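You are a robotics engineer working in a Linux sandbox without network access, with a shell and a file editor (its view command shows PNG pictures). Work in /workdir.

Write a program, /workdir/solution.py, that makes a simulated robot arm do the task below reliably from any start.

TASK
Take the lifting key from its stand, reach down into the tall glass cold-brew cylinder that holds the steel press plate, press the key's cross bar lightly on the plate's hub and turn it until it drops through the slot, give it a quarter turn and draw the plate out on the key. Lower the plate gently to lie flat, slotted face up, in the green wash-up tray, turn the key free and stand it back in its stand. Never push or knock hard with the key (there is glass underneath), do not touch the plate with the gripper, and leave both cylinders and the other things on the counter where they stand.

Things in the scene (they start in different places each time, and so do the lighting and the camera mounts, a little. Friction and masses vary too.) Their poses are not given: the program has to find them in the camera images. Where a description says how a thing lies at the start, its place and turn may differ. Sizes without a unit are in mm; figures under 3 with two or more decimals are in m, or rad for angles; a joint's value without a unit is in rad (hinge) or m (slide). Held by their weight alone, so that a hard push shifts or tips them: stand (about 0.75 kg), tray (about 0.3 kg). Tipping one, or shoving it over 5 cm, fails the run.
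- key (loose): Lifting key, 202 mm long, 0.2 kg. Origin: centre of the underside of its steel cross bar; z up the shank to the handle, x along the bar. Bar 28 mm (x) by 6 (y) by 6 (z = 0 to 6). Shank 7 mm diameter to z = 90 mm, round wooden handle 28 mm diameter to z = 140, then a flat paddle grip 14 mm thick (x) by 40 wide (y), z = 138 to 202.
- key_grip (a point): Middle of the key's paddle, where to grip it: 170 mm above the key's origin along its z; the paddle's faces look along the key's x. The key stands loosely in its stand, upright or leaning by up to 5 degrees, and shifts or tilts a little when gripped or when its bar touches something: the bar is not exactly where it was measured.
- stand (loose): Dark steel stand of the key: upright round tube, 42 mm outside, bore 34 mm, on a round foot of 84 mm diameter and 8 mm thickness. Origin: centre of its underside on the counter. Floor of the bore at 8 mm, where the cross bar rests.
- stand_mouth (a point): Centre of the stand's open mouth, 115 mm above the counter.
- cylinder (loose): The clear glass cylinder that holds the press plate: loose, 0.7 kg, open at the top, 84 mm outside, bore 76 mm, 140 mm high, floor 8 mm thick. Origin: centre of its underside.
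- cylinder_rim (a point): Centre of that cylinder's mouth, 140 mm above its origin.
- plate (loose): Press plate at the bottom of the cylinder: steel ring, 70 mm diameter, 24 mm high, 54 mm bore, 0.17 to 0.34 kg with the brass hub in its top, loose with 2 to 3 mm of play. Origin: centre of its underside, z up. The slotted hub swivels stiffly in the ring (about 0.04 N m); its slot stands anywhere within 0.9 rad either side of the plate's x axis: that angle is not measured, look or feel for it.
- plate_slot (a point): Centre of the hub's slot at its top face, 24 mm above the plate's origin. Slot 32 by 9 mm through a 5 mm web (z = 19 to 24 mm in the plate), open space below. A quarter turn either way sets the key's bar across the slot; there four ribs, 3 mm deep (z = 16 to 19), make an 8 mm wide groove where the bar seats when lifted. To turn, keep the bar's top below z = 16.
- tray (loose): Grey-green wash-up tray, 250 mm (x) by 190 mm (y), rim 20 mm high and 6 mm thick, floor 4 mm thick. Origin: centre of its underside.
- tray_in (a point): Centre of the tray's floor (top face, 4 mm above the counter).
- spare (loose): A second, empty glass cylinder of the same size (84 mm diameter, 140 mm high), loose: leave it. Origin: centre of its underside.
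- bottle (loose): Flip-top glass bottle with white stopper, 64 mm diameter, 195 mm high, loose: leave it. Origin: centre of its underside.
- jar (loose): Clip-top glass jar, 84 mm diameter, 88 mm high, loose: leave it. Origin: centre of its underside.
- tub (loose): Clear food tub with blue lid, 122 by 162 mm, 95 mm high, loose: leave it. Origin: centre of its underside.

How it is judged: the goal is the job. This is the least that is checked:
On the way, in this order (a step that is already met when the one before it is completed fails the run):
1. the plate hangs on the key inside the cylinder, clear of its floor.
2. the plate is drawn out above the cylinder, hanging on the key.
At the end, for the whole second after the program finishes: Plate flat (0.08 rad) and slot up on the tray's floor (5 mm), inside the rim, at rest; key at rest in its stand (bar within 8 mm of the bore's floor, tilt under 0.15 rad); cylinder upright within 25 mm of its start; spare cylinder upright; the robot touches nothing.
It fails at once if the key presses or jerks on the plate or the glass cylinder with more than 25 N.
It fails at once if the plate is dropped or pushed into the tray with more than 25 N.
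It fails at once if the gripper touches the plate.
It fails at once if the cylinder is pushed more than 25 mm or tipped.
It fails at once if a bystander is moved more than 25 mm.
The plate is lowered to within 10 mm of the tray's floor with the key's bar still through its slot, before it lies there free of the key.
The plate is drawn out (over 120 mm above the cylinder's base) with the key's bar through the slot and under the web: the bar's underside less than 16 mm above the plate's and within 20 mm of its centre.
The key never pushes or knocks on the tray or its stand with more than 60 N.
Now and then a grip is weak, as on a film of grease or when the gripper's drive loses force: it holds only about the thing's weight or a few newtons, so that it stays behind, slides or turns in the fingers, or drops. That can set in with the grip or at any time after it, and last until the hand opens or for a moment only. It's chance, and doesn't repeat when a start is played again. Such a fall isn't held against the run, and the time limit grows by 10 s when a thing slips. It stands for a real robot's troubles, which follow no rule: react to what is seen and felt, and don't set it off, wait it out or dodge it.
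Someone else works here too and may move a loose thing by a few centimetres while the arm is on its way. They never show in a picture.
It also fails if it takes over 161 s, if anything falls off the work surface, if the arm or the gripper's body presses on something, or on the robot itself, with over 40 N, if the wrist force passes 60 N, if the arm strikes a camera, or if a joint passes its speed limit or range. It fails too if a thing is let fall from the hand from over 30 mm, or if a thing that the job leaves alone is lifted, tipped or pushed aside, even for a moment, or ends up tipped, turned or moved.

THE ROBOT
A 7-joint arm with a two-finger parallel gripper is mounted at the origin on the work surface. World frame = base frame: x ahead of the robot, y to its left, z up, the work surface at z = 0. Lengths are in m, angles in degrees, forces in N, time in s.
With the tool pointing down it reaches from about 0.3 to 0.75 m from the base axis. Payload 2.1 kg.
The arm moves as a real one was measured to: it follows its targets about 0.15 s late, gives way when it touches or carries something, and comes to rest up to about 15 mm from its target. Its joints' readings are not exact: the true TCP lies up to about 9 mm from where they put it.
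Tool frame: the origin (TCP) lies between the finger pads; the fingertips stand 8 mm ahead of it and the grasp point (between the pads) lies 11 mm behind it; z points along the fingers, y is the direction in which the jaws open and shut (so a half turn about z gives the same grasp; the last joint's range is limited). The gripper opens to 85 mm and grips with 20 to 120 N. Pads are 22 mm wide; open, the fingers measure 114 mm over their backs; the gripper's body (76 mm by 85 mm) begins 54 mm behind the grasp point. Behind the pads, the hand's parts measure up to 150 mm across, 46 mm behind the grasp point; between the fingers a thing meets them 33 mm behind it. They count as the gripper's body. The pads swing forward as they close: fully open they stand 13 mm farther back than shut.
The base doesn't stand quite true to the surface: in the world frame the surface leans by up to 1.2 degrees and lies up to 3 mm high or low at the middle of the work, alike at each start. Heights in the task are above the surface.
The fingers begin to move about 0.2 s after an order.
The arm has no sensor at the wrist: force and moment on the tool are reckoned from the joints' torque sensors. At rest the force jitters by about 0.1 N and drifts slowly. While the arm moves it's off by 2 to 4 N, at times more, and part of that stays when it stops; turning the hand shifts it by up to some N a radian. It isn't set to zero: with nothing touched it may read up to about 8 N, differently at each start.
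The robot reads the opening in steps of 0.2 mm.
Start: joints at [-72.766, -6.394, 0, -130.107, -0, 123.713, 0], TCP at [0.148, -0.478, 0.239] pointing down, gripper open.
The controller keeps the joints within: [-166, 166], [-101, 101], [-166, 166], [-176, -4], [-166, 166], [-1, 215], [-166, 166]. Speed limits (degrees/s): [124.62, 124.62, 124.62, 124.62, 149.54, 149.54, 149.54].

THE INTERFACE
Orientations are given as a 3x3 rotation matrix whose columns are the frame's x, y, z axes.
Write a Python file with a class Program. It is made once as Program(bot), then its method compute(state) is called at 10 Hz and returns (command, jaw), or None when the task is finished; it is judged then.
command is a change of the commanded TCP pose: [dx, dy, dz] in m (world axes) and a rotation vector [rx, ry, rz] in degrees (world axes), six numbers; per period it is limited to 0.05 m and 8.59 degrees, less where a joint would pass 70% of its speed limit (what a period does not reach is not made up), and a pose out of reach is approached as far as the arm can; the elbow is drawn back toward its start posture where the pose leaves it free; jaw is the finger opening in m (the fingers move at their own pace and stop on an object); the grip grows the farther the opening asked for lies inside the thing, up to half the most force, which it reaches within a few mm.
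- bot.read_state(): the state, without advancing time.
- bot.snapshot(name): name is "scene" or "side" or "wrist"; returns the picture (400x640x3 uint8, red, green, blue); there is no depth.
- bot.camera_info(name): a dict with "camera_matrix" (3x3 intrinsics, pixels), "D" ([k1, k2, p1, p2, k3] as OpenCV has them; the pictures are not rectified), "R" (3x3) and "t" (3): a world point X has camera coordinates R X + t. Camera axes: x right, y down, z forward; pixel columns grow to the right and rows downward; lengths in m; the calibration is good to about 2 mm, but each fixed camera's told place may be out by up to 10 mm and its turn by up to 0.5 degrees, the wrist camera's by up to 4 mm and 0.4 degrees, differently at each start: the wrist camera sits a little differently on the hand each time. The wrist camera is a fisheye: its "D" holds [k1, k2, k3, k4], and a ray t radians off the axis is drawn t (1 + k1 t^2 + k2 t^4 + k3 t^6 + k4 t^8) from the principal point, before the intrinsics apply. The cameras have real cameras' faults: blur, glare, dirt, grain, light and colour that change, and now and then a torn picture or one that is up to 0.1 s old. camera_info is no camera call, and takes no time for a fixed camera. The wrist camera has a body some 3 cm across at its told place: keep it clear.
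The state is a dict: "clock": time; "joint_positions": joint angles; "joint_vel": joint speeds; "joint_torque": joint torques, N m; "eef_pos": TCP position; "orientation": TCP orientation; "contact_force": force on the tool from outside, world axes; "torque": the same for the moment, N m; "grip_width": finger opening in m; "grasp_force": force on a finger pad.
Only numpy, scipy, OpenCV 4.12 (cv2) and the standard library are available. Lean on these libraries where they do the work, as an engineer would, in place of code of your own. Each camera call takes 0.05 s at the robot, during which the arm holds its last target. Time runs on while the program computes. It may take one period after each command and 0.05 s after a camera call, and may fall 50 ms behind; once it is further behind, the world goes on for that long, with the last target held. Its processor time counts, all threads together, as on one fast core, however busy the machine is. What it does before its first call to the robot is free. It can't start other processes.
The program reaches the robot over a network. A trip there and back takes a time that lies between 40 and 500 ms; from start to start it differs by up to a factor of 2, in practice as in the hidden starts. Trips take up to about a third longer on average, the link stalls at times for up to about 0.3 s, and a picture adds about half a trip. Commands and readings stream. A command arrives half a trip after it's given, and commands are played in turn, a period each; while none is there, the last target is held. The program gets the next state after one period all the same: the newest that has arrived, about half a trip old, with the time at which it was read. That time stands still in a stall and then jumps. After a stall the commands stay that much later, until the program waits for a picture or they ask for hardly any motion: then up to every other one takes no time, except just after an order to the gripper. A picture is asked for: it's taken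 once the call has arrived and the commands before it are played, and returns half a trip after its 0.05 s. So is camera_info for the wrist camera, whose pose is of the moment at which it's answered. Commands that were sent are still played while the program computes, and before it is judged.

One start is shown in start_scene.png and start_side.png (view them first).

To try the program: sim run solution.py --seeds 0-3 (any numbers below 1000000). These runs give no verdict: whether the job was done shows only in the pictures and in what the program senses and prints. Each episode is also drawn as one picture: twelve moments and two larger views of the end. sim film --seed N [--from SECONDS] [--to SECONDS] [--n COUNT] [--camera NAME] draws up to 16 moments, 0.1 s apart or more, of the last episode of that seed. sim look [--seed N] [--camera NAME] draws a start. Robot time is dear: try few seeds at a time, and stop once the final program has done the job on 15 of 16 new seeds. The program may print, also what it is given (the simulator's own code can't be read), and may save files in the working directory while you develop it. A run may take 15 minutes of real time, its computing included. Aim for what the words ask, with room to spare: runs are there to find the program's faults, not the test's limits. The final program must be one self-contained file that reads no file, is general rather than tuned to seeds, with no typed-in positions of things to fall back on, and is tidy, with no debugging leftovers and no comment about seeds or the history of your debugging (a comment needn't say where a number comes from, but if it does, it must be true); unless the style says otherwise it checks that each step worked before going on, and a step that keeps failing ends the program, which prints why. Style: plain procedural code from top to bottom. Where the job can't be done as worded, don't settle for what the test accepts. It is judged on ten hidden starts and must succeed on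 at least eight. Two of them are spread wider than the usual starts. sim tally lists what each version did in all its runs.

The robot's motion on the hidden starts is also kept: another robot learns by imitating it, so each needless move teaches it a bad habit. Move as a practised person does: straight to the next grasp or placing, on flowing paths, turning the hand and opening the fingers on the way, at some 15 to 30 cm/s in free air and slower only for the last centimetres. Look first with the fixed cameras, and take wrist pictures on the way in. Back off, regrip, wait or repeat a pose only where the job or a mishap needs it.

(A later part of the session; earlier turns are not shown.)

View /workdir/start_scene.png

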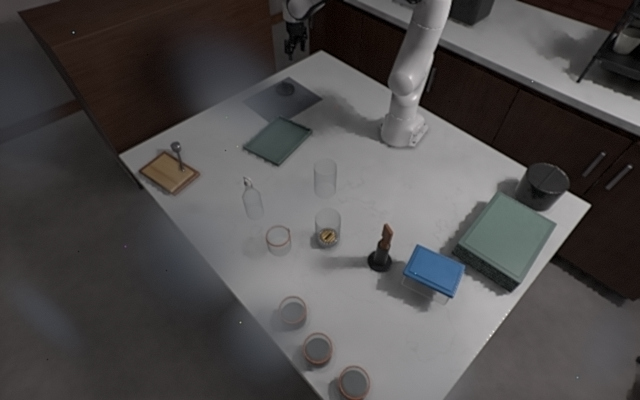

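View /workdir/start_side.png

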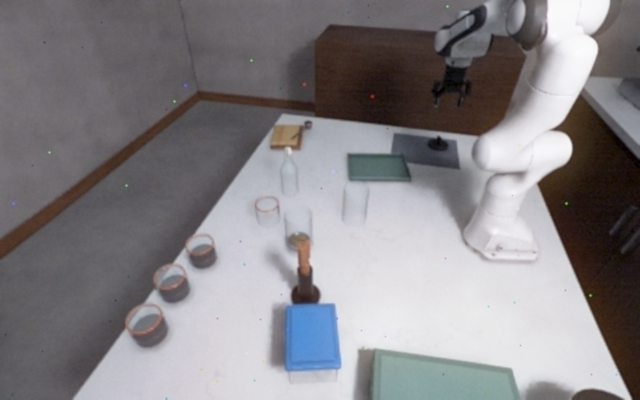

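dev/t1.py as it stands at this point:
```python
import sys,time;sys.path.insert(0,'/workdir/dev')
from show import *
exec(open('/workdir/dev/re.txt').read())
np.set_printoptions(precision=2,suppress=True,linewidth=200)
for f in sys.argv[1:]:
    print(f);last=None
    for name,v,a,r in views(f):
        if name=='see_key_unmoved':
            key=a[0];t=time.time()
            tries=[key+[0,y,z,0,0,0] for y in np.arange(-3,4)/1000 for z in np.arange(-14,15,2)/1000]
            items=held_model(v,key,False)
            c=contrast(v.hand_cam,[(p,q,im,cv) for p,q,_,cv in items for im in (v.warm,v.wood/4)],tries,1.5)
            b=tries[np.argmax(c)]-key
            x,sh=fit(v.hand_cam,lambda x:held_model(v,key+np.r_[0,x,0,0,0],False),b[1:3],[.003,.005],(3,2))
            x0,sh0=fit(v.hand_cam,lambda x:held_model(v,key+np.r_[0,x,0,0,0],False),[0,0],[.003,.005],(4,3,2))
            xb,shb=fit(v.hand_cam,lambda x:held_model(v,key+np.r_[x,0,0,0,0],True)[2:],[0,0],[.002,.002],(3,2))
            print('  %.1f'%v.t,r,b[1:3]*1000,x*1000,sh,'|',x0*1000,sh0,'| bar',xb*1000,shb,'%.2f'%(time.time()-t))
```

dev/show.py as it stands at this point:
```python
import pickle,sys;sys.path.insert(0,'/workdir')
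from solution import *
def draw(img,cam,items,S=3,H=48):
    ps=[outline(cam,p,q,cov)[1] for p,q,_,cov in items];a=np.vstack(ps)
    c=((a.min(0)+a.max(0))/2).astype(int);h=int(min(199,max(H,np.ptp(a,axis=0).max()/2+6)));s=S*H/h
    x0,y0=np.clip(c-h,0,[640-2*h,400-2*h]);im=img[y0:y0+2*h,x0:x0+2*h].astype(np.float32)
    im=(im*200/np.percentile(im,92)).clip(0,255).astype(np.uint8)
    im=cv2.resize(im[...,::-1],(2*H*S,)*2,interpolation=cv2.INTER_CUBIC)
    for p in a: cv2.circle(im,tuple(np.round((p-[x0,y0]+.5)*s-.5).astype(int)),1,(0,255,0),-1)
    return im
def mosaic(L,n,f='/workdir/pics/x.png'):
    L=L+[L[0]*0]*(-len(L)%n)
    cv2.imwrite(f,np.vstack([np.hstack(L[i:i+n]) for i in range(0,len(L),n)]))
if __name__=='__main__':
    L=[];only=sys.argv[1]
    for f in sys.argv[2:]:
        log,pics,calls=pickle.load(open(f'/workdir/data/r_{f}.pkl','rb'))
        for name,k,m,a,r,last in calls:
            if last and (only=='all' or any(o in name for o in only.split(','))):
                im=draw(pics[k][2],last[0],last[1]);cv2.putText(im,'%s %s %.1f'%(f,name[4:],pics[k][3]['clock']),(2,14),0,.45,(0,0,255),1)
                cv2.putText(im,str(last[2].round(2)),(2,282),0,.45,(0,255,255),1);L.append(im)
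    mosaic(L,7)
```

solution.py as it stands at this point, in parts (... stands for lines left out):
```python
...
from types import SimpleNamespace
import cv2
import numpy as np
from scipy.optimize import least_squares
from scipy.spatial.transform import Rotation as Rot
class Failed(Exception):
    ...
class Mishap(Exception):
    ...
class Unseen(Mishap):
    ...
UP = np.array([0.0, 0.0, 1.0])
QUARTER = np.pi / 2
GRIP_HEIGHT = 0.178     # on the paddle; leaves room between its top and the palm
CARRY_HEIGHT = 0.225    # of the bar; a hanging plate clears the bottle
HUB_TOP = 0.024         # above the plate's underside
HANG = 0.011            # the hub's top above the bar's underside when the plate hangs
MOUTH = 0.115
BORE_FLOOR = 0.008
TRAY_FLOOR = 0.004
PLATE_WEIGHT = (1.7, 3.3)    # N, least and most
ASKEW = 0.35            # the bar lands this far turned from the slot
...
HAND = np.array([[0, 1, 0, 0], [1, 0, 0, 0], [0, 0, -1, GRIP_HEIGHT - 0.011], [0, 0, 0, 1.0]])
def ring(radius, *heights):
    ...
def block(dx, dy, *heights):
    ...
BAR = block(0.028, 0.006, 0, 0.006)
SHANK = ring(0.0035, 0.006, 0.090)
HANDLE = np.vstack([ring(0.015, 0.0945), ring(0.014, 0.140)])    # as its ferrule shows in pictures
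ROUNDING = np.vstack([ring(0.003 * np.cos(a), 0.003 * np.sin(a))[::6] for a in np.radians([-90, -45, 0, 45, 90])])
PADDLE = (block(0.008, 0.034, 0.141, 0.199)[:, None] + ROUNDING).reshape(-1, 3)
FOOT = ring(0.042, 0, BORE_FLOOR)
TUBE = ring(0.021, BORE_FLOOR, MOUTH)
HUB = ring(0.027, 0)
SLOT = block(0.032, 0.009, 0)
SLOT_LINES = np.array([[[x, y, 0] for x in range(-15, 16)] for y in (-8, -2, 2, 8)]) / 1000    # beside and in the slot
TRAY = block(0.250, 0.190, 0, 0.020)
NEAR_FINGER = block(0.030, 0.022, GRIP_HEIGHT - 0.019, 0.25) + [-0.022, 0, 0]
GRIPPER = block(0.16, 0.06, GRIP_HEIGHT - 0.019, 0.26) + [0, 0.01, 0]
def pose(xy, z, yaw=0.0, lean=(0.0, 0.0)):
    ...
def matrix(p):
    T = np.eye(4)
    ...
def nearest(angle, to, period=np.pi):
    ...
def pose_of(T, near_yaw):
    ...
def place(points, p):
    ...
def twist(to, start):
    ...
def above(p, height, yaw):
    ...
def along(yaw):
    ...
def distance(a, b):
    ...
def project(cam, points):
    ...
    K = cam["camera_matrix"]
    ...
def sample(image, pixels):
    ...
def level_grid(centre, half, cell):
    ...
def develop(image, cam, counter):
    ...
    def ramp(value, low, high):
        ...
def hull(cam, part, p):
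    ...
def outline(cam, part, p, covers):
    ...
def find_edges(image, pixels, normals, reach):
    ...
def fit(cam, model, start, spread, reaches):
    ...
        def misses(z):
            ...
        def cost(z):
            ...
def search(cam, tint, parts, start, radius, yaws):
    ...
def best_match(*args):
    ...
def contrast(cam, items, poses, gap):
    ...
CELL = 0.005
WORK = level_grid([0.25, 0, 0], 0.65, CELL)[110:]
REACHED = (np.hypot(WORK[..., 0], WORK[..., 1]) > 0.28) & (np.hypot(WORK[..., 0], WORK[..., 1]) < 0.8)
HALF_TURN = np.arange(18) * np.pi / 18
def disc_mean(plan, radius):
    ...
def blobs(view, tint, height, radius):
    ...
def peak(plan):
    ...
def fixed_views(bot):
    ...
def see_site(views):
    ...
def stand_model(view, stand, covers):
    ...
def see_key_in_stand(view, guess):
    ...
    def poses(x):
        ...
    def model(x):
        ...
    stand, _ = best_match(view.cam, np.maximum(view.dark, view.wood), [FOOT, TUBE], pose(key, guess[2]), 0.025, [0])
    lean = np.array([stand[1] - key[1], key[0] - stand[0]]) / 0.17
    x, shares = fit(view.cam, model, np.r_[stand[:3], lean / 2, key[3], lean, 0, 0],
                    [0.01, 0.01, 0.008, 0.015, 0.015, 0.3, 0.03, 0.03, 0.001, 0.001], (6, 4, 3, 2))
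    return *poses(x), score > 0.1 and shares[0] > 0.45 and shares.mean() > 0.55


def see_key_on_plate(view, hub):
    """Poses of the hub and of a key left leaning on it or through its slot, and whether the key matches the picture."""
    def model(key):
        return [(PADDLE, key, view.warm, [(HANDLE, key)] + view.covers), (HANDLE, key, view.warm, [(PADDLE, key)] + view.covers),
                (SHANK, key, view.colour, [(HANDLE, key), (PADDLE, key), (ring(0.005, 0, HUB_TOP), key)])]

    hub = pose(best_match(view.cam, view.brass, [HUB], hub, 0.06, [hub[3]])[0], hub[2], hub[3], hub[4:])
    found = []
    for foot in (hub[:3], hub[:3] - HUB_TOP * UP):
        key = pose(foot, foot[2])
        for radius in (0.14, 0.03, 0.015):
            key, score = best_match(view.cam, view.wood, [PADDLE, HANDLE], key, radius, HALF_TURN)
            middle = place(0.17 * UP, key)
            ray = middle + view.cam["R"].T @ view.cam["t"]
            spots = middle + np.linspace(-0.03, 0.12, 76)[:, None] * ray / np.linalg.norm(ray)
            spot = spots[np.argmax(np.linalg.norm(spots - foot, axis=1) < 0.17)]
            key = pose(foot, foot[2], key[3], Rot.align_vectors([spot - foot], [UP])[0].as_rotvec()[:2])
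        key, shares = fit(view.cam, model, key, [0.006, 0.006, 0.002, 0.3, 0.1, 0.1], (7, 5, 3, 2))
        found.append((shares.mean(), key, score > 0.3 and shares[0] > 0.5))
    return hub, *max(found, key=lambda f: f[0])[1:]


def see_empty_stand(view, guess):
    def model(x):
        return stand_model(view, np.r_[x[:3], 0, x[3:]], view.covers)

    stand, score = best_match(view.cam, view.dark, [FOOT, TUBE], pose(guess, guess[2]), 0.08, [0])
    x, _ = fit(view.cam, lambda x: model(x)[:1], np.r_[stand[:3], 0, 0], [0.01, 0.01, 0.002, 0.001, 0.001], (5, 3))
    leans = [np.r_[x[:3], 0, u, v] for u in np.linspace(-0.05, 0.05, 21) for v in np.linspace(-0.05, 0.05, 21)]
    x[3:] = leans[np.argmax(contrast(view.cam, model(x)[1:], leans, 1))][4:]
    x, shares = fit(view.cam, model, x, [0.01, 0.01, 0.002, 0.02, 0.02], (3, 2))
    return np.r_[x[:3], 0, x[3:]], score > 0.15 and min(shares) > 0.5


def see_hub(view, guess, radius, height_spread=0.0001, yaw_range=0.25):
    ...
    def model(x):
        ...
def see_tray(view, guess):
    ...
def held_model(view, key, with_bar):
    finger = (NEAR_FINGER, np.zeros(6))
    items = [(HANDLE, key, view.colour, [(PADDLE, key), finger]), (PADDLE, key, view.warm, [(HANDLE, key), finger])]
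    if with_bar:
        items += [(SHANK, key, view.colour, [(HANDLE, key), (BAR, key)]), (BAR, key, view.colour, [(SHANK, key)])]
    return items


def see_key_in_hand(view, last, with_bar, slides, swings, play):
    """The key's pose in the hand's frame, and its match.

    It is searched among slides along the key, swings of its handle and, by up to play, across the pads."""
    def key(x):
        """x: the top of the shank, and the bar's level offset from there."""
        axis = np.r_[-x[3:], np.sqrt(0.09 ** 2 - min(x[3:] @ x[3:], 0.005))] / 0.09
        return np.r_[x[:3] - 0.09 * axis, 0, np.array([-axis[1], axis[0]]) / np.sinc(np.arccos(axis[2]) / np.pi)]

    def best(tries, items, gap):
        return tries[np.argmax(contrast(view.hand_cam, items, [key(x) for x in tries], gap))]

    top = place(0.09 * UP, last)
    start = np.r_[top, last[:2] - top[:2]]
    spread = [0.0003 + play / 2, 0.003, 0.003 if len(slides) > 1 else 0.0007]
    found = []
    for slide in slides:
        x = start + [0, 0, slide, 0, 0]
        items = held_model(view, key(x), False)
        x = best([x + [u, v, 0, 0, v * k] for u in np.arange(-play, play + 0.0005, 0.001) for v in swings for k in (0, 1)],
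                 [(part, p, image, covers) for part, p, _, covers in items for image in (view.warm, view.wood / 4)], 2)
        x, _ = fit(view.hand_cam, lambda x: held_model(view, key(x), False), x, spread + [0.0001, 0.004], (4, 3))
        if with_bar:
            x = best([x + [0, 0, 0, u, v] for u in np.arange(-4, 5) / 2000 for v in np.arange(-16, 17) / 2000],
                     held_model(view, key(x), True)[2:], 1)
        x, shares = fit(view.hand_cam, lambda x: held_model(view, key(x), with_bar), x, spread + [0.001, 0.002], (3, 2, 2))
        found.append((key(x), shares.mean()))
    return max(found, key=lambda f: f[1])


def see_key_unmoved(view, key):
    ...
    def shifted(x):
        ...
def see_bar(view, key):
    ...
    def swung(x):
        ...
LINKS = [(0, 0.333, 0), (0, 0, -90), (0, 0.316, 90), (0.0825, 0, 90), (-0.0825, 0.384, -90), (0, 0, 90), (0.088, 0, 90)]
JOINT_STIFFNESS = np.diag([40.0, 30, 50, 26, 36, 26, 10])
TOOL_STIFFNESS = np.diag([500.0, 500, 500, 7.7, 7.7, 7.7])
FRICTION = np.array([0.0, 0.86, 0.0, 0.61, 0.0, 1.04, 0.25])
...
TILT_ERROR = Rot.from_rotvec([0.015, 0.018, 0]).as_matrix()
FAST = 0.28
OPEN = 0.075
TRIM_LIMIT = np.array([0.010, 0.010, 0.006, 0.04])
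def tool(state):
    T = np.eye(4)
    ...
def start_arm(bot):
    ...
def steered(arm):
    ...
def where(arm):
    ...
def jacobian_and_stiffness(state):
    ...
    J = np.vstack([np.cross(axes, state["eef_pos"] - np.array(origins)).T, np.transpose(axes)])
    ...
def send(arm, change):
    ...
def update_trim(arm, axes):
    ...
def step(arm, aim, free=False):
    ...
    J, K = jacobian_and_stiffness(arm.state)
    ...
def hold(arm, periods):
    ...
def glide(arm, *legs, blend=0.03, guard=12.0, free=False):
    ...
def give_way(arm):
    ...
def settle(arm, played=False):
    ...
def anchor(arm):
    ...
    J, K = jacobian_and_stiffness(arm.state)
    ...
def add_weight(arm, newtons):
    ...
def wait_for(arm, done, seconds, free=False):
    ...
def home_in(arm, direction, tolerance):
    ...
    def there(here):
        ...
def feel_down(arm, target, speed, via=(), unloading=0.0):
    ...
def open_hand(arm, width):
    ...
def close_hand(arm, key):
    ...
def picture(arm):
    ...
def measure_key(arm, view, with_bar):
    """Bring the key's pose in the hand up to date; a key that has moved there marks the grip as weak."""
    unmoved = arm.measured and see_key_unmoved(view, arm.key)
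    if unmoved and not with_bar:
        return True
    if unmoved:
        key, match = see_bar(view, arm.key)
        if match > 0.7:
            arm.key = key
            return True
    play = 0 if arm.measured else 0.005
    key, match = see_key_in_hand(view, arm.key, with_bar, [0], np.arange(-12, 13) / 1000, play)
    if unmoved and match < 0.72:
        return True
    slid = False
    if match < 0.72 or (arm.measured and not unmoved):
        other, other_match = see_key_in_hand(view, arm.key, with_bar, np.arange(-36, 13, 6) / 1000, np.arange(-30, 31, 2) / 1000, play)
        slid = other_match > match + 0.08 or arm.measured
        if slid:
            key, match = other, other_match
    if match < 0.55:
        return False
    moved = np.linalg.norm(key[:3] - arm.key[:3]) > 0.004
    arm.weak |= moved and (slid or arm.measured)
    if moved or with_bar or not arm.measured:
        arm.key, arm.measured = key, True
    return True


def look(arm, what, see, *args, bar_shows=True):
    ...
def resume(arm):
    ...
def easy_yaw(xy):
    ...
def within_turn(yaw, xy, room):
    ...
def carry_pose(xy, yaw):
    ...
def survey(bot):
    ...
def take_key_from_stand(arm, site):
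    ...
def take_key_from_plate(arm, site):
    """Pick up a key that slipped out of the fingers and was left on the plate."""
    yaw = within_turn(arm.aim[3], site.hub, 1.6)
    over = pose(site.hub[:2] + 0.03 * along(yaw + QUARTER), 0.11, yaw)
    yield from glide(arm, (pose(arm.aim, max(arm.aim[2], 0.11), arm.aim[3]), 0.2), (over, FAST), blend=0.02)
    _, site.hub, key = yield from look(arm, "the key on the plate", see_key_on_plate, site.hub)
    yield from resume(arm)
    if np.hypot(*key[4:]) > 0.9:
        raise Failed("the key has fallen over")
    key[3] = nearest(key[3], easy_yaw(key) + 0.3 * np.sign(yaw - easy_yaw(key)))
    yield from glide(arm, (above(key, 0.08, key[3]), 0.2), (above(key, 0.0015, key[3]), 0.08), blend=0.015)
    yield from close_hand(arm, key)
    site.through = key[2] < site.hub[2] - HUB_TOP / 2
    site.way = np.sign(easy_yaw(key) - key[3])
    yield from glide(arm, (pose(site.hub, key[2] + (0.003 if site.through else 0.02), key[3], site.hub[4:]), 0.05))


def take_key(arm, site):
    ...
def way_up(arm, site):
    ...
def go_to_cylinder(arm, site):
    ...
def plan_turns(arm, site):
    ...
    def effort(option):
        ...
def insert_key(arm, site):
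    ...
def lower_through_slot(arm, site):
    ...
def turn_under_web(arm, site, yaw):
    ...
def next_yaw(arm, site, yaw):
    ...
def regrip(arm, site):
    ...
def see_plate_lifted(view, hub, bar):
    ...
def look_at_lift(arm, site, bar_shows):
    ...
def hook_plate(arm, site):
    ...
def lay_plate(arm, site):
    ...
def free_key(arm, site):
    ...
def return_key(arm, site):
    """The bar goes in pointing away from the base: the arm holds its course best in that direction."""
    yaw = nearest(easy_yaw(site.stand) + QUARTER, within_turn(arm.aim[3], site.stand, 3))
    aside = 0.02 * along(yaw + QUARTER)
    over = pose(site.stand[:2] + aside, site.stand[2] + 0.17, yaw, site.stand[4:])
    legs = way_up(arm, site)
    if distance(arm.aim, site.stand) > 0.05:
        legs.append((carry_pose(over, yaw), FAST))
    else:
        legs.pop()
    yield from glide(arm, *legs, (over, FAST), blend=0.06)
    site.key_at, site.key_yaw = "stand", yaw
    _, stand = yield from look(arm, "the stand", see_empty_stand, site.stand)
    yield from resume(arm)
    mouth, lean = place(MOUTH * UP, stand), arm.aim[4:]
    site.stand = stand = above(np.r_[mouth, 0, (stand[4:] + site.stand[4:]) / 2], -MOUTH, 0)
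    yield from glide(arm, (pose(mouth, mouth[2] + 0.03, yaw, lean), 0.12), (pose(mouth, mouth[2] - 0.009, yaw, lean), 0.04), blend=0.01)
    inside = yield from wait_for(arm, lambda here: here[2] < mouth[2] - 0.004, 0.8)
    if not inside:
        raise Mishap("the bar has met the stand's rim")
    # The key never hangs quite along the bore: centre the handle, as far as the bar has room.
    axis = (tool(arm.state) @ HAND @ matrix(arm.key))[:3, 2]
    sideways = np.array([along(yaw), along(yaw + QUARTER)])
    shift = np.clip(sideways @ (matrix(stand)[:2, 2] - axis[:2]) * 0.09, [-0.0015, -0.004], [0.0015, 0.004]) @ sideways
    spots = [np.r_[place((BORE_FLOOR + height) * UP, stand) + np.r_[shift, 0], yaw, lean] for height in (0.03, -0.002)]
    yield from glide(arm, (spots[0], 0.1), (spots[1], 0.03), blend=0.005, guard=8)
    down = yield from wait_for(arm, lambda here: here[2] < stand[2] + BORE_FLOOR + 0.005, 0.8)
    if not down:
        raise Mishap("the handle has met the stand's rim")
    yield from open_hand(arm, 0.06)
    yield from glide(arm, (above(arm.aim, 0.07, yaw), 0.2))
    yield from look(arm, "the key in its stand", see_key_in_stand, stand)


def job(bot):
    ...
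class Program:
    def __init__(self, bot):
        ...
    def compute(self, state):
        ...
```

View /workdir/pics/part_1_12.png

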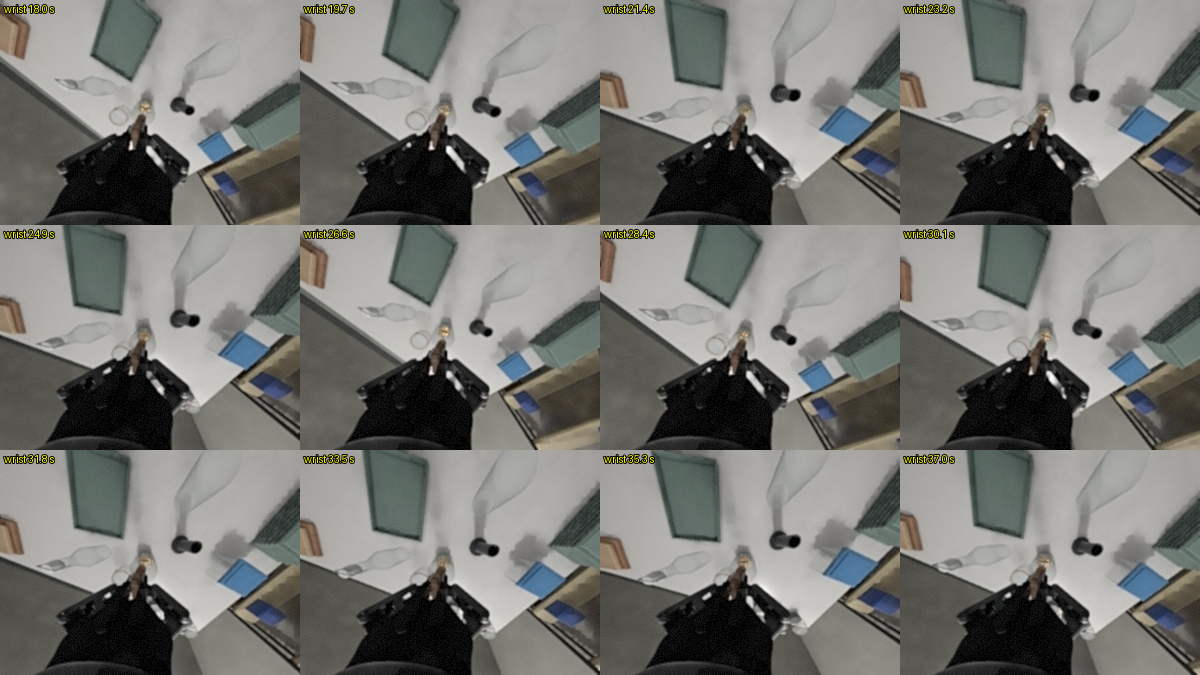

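```bash
cd /workdir && cat dev/tr.py; python3 - <<'E'
import pickle,numpy as np
np.set_printoptions(precision=2,suppress=True,linewidth=200)
log,pics,calls=pickle.load(open('data/r_5643.pkl','rb'))
for st,r,aim,key,sent in log[::2]:
    if 17.5<st['clock']<25.5 or 28<st['clock']<37.5: print('%.1f'%st['clock'],st['contact_force'],st['torque'],st['grip_width'],round(st['grasp_force'],1))
E
sim film --seed 12 --from 33 --to 40 --n 2 --camera wrist; sim film --help | head -20
```

```text
import pickle,sys;sys.path.insert(0,'/workdir')
from solution import *
np.set_printoptions(precision=2,suppress=True,linewidth=220,sign=' ',floatmode='fixed')
f,a,b=sys.argv[1],float(sys.argv[2]),float(sys.argv[3]);n=int(sys.argv[4]) if len(sys.argv)>4 else 1
log,pics,calls=pickle.load(open(f'/workdir/data/r_{f}.pkl','rb'));p0=None
for i,(s,r,aim,key,sent) in enumerate(log):
    if a<=s['clock']<=b and i%n==0:
        arm=SimpleNamespace(state=s,key=key,aim=aim);w=where(arm);c=pose_of(sent@steered(arm),aim[3])
        if p0 is None:p0=w;q0=s['joint_positions'];az=np.arctan2(w[1],w[0]);R=matrix(pose([0,0],0,-az))[:3,:3];print(q0,w)
        print('%.2f'%s['clock'],'aim',R@(aim-p0)[:3]*1e3,'cmd',R@(c-p0)[:3]*1e3,'is',R@(w-p0)[:3]*1e3,s['joint_positions']-q0,s['contact_force'][2:])
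17.6 [ 3.55  2.01 -1.72] [-0.51  0.8  -0.75] 0.013496000000000001 49.2
17.8 [ 3.47  2.03 -1.53] [-0.51  0.79 -0.74] 0.013496000000000001 49.2
18.0 [ 3.51  1.97 -1.04] [-0.43  0.78 -0.72] 0.013496000000000001 49.2
18.2 [ 1.68  3.05 -1.51] [-0.8   0.32 -0.54] 0.013496000000000001 49.2
18.4 [ 3.28  2.12 -1.51] [-0.37  0.79 -0.71] 0.013496000000000001 49.2
18.6 [ 2.83  1.21 -1.79] [-0.39  0.6  -0.57] 0.013496000000000001 49.2
18.8 [3.51 1.95 3.83] [-0.27  1.31 -0.86] 0.013496000000000001 50.1
19.0 [3.94 1.64 3.72] [-0.14  1.38 -0.86] 0.013496000000000001 49.2
19.2 [3.91 2.07 3.82] [-0.26  1.37 -0.92] 0.013496000000000001 49.3
19.4 [4.18 2.16 3.69] [-0.31  1.36 -0.94] 0.013496000000000001 49.2
19.6 [3.94 2.64 3.9 ] [-0.37  1.31 -0.93] 0.013496000000000001 49.2
19.8 [4.81 2.82 2.84] [-0.32  1.37 -1.06] 0.013496000000000001 49.2
20.0 [3.23 3.24 1.44] [-0.5   0.89 -0.79] 0.013496000000000001 49.1
20.2 [4.75 4.14 1.55] [-0.64  1.18 -1.06] 0.013496000000000001 49.1
20.4 [3.9  3.67 2.49] [-0.42  1.1  -0.92] 0.013496000000000001 49.1
20.6 [3.56 4.73 0.79] [-0.91  0.95 -0.82] 0.013496000000000001 49.1
20.8 [3.46 4.46 0.31] [-0.91  0.97 -0.8 ] 0.013496000000000001 49.1
21.0 [ 3.37  4.02 -0.14] [-1.06  0.78 -0.74] 0.013496000000000001 49.1
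21.2 [ 3.84  3.04 -0.47] [-1.22  0.73 -0.78] 0.013496000000000001 49.0
21.4 [ 4.11  2.96 -0.35] [-1.33  0.66 -0.79] 0.013496000000000001 49.0
21.6 [ 4.    2.31 -0.49] [-1.25  0.61 -0.76] 0.013496000000000001 49.0
21.8 [3.85 2.18 0.06] [-1.17  0.58 -0.71] 0.013496000000000001 49.0
22.0 [ 3.92  2.12 -0.23] [-1.29  0.67 -0.75] 0.013496000000000001 49.0
22.2 [3.83 2.61 0.31] [-1.23  0.74 -0.74] 0.013496000000000001 49.0
22.4 [ 3.15  3.77 -0.44] [-1.1   0.78 -0.7 ] 0.013496000000000001 49.0
22.6 [ 3.31  2.35 -1.3 ] [-1.4   0.68 -0.7 ] 0.013496000000000001 48.9
22.8 [3.12 1.92 0.14] [-1.34  0.58 -0.65] 0.013496000000000001 49.1
23.0 [2.35 1.35 0.8 ] [-1.18  0.41 -0.5 ] 0.013496000000000001 49.1
23.2 [ 2.19  2.08 -0.11] [-0.88  0.42 -0.46] 0.013496000000000001 49.1
23.4 [ 1.81  2.22 -0.1 ] [-0.52  0.61 -0.44] 0.013496000000000001 49.1
23.6 [ 2.39  2.09 -1.52] [-0.76  0.51 -0.48] 0.013496000000000001 48.9
23.8 [ 3.31  2.09 -2.16] [-1.31  0.63 -0.66] 0.013496000000000001 48.8
24.0 [ 3.31  2.13 -2.33] [-1.35  0.66 -0.69] 0.013496000000000001 48.8
24.2 [ 3.21  2.79 -2.6 ] [-1.14  0.71 -0.68] 0.013496000000000001 48.9
24.4 [ 3.32  2.44 -2.18] [-1.18  0.76 -0.69] 0.013496000000000001 48.9
24.6 [ 3.34  2.49 -1.9 ] [-1.17  0.81 -0.71] 0.013496000000000001 48.9
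24.8 [ 3.12  2.58 -1.75] [-1.06  0.89 -0.72] 0.013496000000000001 48.9
25.0 [ 3.34  3.09 -1.87] [-1.09  0.94 -0.76] 0.013496000000000001 48.9
25.2 [ 3.12  2.74 -1.84] [-1.08  0.9  -0.71] 0.013496000000000001 48.9
25.4 [ 3.11  2.77 -2.19] [-1.16  0.84 -0.67] 0.013496000000000001 48.9
28.2 [ 2.58  1.96 -0.85] [-0.5   0.69 -0.63] 0.013496000000000001 48.5
28.4 [ 3.23  1.54 -2.26] [-0.56  0.74 -0.67] 0.013496000000000001 48.5
28.6 [ 4.14  2.03 -0.98] [-0.46  1.07 -0.87] 0.013496000000000001 48.5
28.8 [3.85 2.02 4.25] [-0.4   1.36 -0.86] 0.013496000000000001 49.4
29.0 [3.69 2.47 2.63] [-0.47  1.38 -0.9 ] 0.013496000000000001 49.2
29.2 [3.86 2.38 2.57] [-0.48  1.39 -0.91] 0.013496000000000001 49.2
29.4 [3.79 2.47 2.61] [-0.48  1.37 -0.91] 0.013496000000000001 49.2
29.6 [4.   2.57 2.59] [-0.49  1.34 -0.92] 0.013496000000000001 49.1
29.8 [3.49 1.59 0.35] [-0.6   1.13 -0.8 ] 0.013496000000000001 49.0
30.0 [2.98 2.   0.45] [-0.46  1.1  -0.76] 0.013496000000000001 49.0
30.2 [2.24 3.43 0.54] [-0.81  0.66 -0.61] 0.013496000000000001 49.0
30.4 [1.47 2.03 0.03] [-0.59  0.5  -0.44] 0.013496000000000001 49.1
30.6 [1.19 2.18 0.02] [-0.57  0.44 -0.35] 0.013496000000000001 49.1
30.8 [0.98 3.27 0.71] [-0.76  0.32 -0.33] 0.013496000000000001 49.1
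31.0 [0.94 3.33 0.71] [-0.99  0.27 -0.34] 0.013496000000000001 49.1
31.2 [1.51 2.96 0.65] [-1.1   0.26 -0.38] 0.013496000000000001 49.1
31.4 [1.54 2.26 1.04] [-1.25  0.21 -0.39] 0.013496000000000001 49.1
31.6 [1.4  1.85 1.26] [-1.35  0.06 -0.32] 0.013496000000000001 49.2
31.8 [1.64 1.2  1.65] [-1.35  0.06 -0.34] 0.013496000000000001 49.2
32.0 [1.69 1.04 3.17] [-1.27  0.1  -0.36] 0.013496000000000001 49.2
32.2 [1.84 1.13 3.35] [-1.29  0.18 -0.4 ] 0.013496000000000001 49.3
32.4 [1.71 1.   3.35] [-1.27  0.17 -0.4 ] 0.013496000000000001 49.3
32.6 [2.03 1.05 3.09] [-1.33  0.19 -0.42] 0.013496000000000001 49.3
32.8 [2.21 0.28 2.62] [-0.79  0.27 -0.42] 0.013496000000000001 49.3
33.0 [1.81 1.19 0.46] [-0.93  0.25 -0.39] 0.013496000000000001 49.1
33.2 [ 2.5  -0.4   0.07] [-0.71  0.36 -0.44] 0.013496000000000001 49.1
33.4 [ 2.31  0.05 -0.72] [-0.85  0.37 -0.46] 0.013496000000000001 49.1
33.6 [ 1.65  0.96 -2.62] [-0.76  0.62 -0.45] 0.013496000000000001 48.8
33.8 [ 2.63  1.17 -1.64] [-0.68  0.83 -0.56] 0.013496000000000001 48.9
34.0 [2.52 1.26 3.3 ] [-0.25  1.07 -0.61] 0.013496000000000001 49.4
34.2 [ 0.26  0.79 11.41] [-0.5   1.69 -0.56] 0.013255 59.5
34.4 [-0.44  1.3  15.62] [-0.18  1.72 -0.48] 0.013255 60.1
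34.6 [-0.86  1.52 13.15] [-0.35  1.8  -0.44] 0.013255 60.0
34.8 [ 1.53  0.59 14.41] [ 0.05  2.28 -0.79] 0.013255 59.9
35.0 [ 1.46 -0.65  6.33] [-0.93  0.81 -0.5 ] 0.013255 58.6
35.2 [ 2.17 -0.84  4.53] [-0.93  0.81 -0.57] 0.013255 58.5
35.4 [ 2.28 -0.77  4.63] [-0.84  0.79 -0.56] 0.013255 58.5
35.6 [ 2.4  -0.4   4.53] [-0.86  0.84 -0.6 ] 0.013255 58.5
35.8 [ 2.51 -0.57  4.72] [-0.83  0.87 -0.61] 0.013255 58.5
36.0 [ 2.41 -0.56  4.72] [-0.84  0.86 -0.61] 0.013255 58.5
36.2 [ 2.57 -0.3   4.62] [-0.83  0.86 -0.61] 0.013255 58.5
36.4 [ 2.19 -0.5   4.64] [-0.83  0.87 -0.61] 0.013255 58.5
36.6 [ 2.8  -1.03  5.99] [-0.92  0.93 -0.71] 0.013255 58.7
36.8 [ 1.47 -0.56 13.36] [-1.21  1.46 -0.75] 0.013255 59.9
37.0 [ 0.23 -1.22 19.2 ] [-1.21  1.97 -0.81] 0.013255 60.8
37.2 [ 0.17 -0.56 19.32] [-0.72  2.18 -0.75] 0.013255 60.7
37.4 [ 0.41 -0.75 19.52] [-0.02  1.85 -0.63] 0.013255 60.5
picture: /workdir/pics/part_2_12.png
usage: sim film [-h] [--seed SEED] [--from START] [--to STOP] [--n N]
                [--camera CAMERA]

options:
  -h, --help       show this help message and exit
  --seed SEED
  --from START
  --to STOP
  --n N
  --camera CAMERA
```

View /workdir/pics/part_2_12.png

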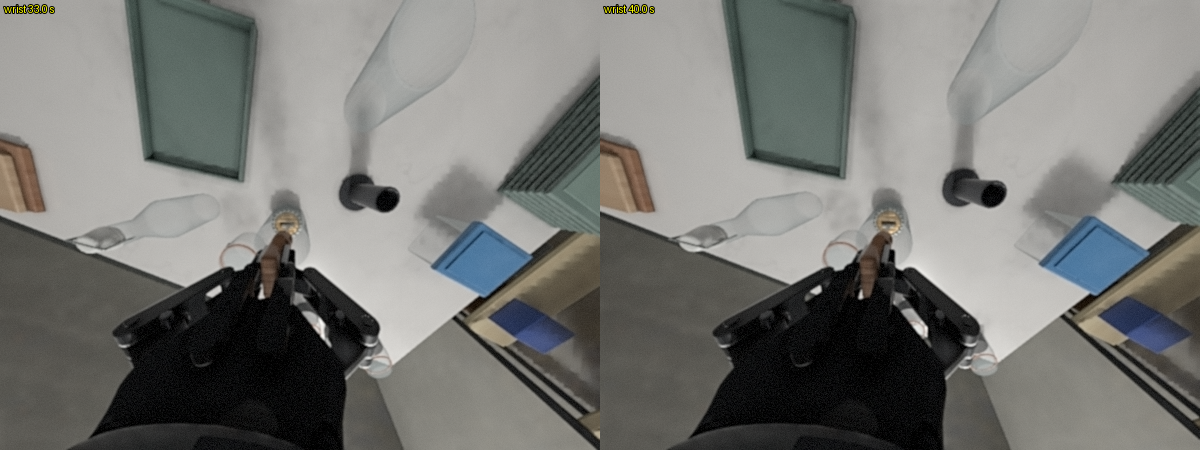

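```bash
cd /workdir && python3 -c "
import cv2,numpy as np
im=cv2.imread('pics/part_2_12.png');a=im[195:265,250:320];b=im[195:265,850:920]
cv2.imwrite('pics/x.png',cv2.resize(np.hstack([a,b]),None,fx=10,fy=10,interpolation=cv2.INTER_CUBIC))"
```

View /workdir/pics/x.png

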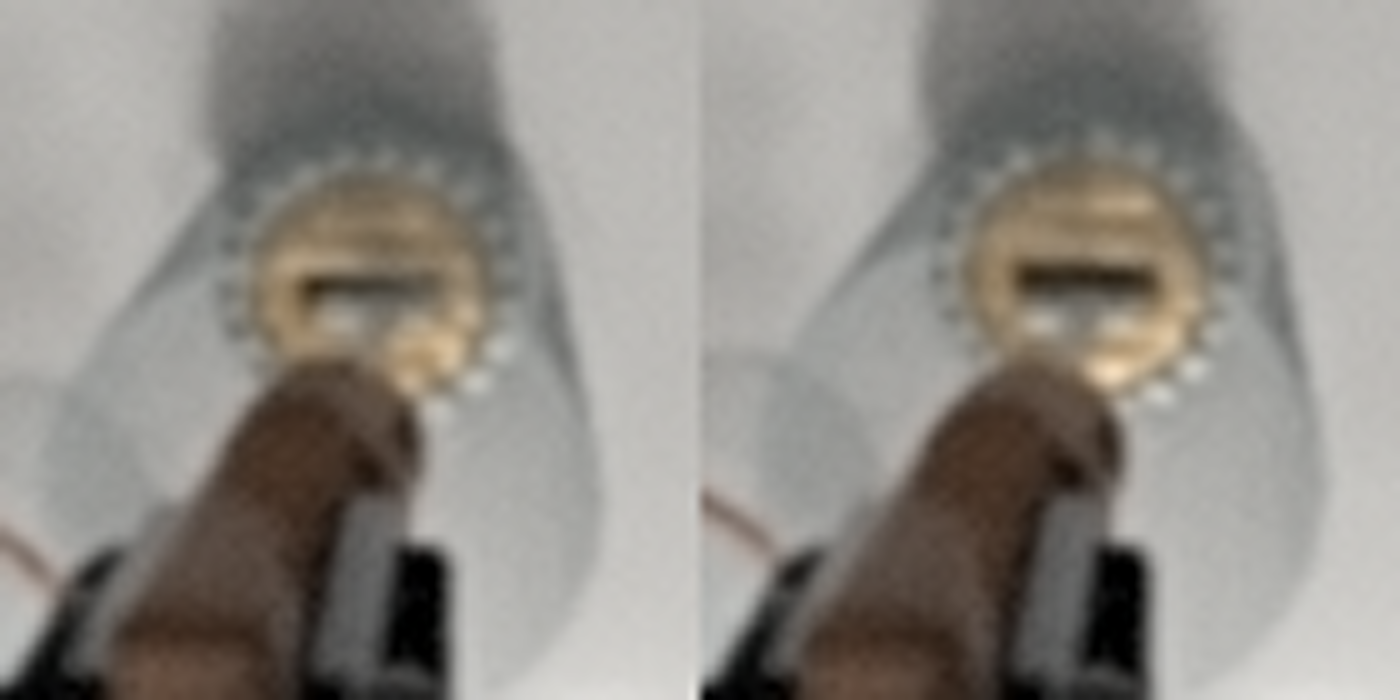

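```bash
cd /workdir && OMP_NUM_THREADS=1 python3 dev/t1.py 5643 415; for t in "17.5 24" "28.4 31.5" "33.6 40"; do set -- $t; sim film --seed 12 --from $1 --to $2 --n 2 --camera wrist; done; python3 -c "
import cv2,numpy as np,glob,os
fs=sorted(glob.glob('pics/part_*_12.png'),key=os.path.getmtime)[-3:];print(fs)
L=[]
for f in fs:
    im=cv2.imread(f);L+=[im[200:320,240:320],im[200:320,840:920]]
o=cv2.resize(np.hstack(L),None,fx=4,fy=4,interpolation=cv2.INTER_CUBIC);o=cv2.convertScaleAbs(o,alpha=1.4)
for y in range(0,480,40): o[y,::4]=(0,255,0)
cv2.imwrite('pics/x.png',o)"
```

View /workdir/pics/x.png

```text
5643
  17.1 True [ 1. -2.] [ 0.81 -1.13] [1. 1.] | [ 0.77 -1.03] [1. 1.] | bar [0.25 0.2 ] [0.88 0.96] 0.37
  27.1 True [2. 0.] [1.82 0.71] [1.   0.66] | [1.72 0.71] [1.   0.68] | bar [0.   2.11] [1.   0.68] 0.06
415
  16.7 True [0. 0.] [ 0.   -1.16] [0.91 1.  ] | [-0.01 -1.18] [0.91 1.  ] | bar [ 0.08 -0.18] [0.91 0.97] 0.13
  25.9 True [ 0. -2.] [-0.07 -3.04] [0.58 0.67] | [-0.   -3.03] [0.59 0.67] | bar [-0.54 -1.01] [1.   0.41] 0.10
  31.7 True [ 0. -2.] [ 0.3  -3.11] [0.65 0.78] | [ 0.28 -3.12] [0.65 0.78] | bar [-0.41 -0.81] [0.36 0.28] 0.09
  35.8 True [ 0. -2.] [-0.2  -2.68] [0.56 0.78] | [-0.23 -2.61] [0.58 0.75] | bar [-2.84 -0.48] [0.55 0.34] 0.13
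  42.3 True [0. 0.] [-0.13 -1.59] [0.67 1.  ] | [-0.24 -1.65] [0.59 1.  ] | bar [-0.46 -1.09] [1.   0.07] 0.14
  45.5 True [1. 0.] [ 0.14 -1.8 ] [0.76 1.  ] | [-0.22 -1.91] [0.72 1.  ] | bar [-0.1  -0.13] [1. 1.] 0.12
  50.0 True [0. 0.] [ 0.38 -0.6 ] [0.98 0.54] | [ 0.37 -0.62] [0.98 0.52] | bar [-0.23 -0.42] [1.   0.97] 0.08
picture: /workdir/pics/part_3_12.png
picture: /workdir/pics/part_4_12.png
picture: /workdir/pics/part_5_12.png
['pics/part_3_12.png', 'pics/part_4_12.png', 'pics/part_5_12.png']
```

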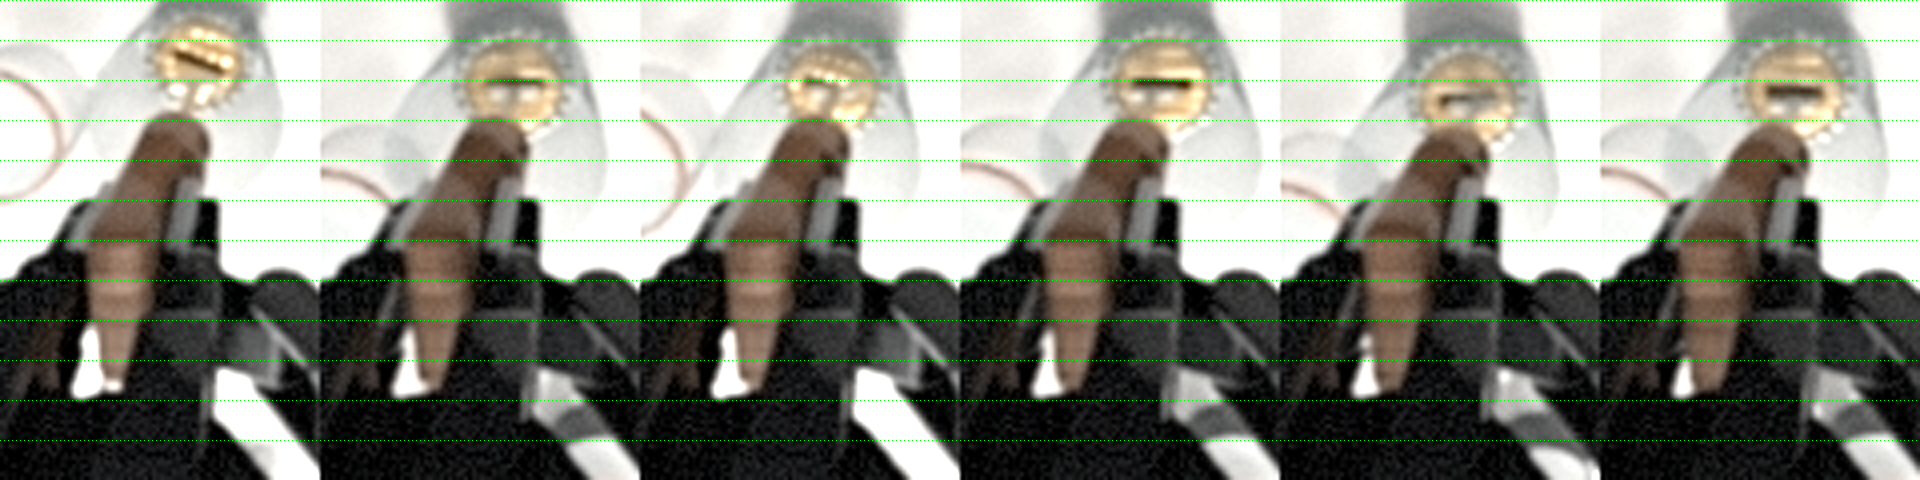

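```bash
cd /workdir && OMP_NUM_THREADS=1 python3 - <<'E'
import sys;sys.path.insert(0,'dev')
from show import *
L=[]
for f,ts in (('5637',(24.5,32.6,35.8,45.8,53.4,63.3)),('5640',(71.4,76.6))):
    log,pics,calls=pickle.load(open(f'data/r_{f}.pkl','rb'));done=set()
    for name,k,m,a,r,last in calls:
        t=pics[k][3]['clock']
        if last and any(abs(t-x)<.3 for x in ts) and name in('see_key_on_plate','see_key_in_hand','see_empty_stand') and t not in done:
            done.add(t);im=draw(pics[k][2],last[0],last[1],S=5);cv2.putText(im,'%s %.1f'%(name[4:],t),(2,14),0,.5,(0,0,255),1);L.append(im)
mosaic(L,4)
E
```

View /workdir/pics/x.png

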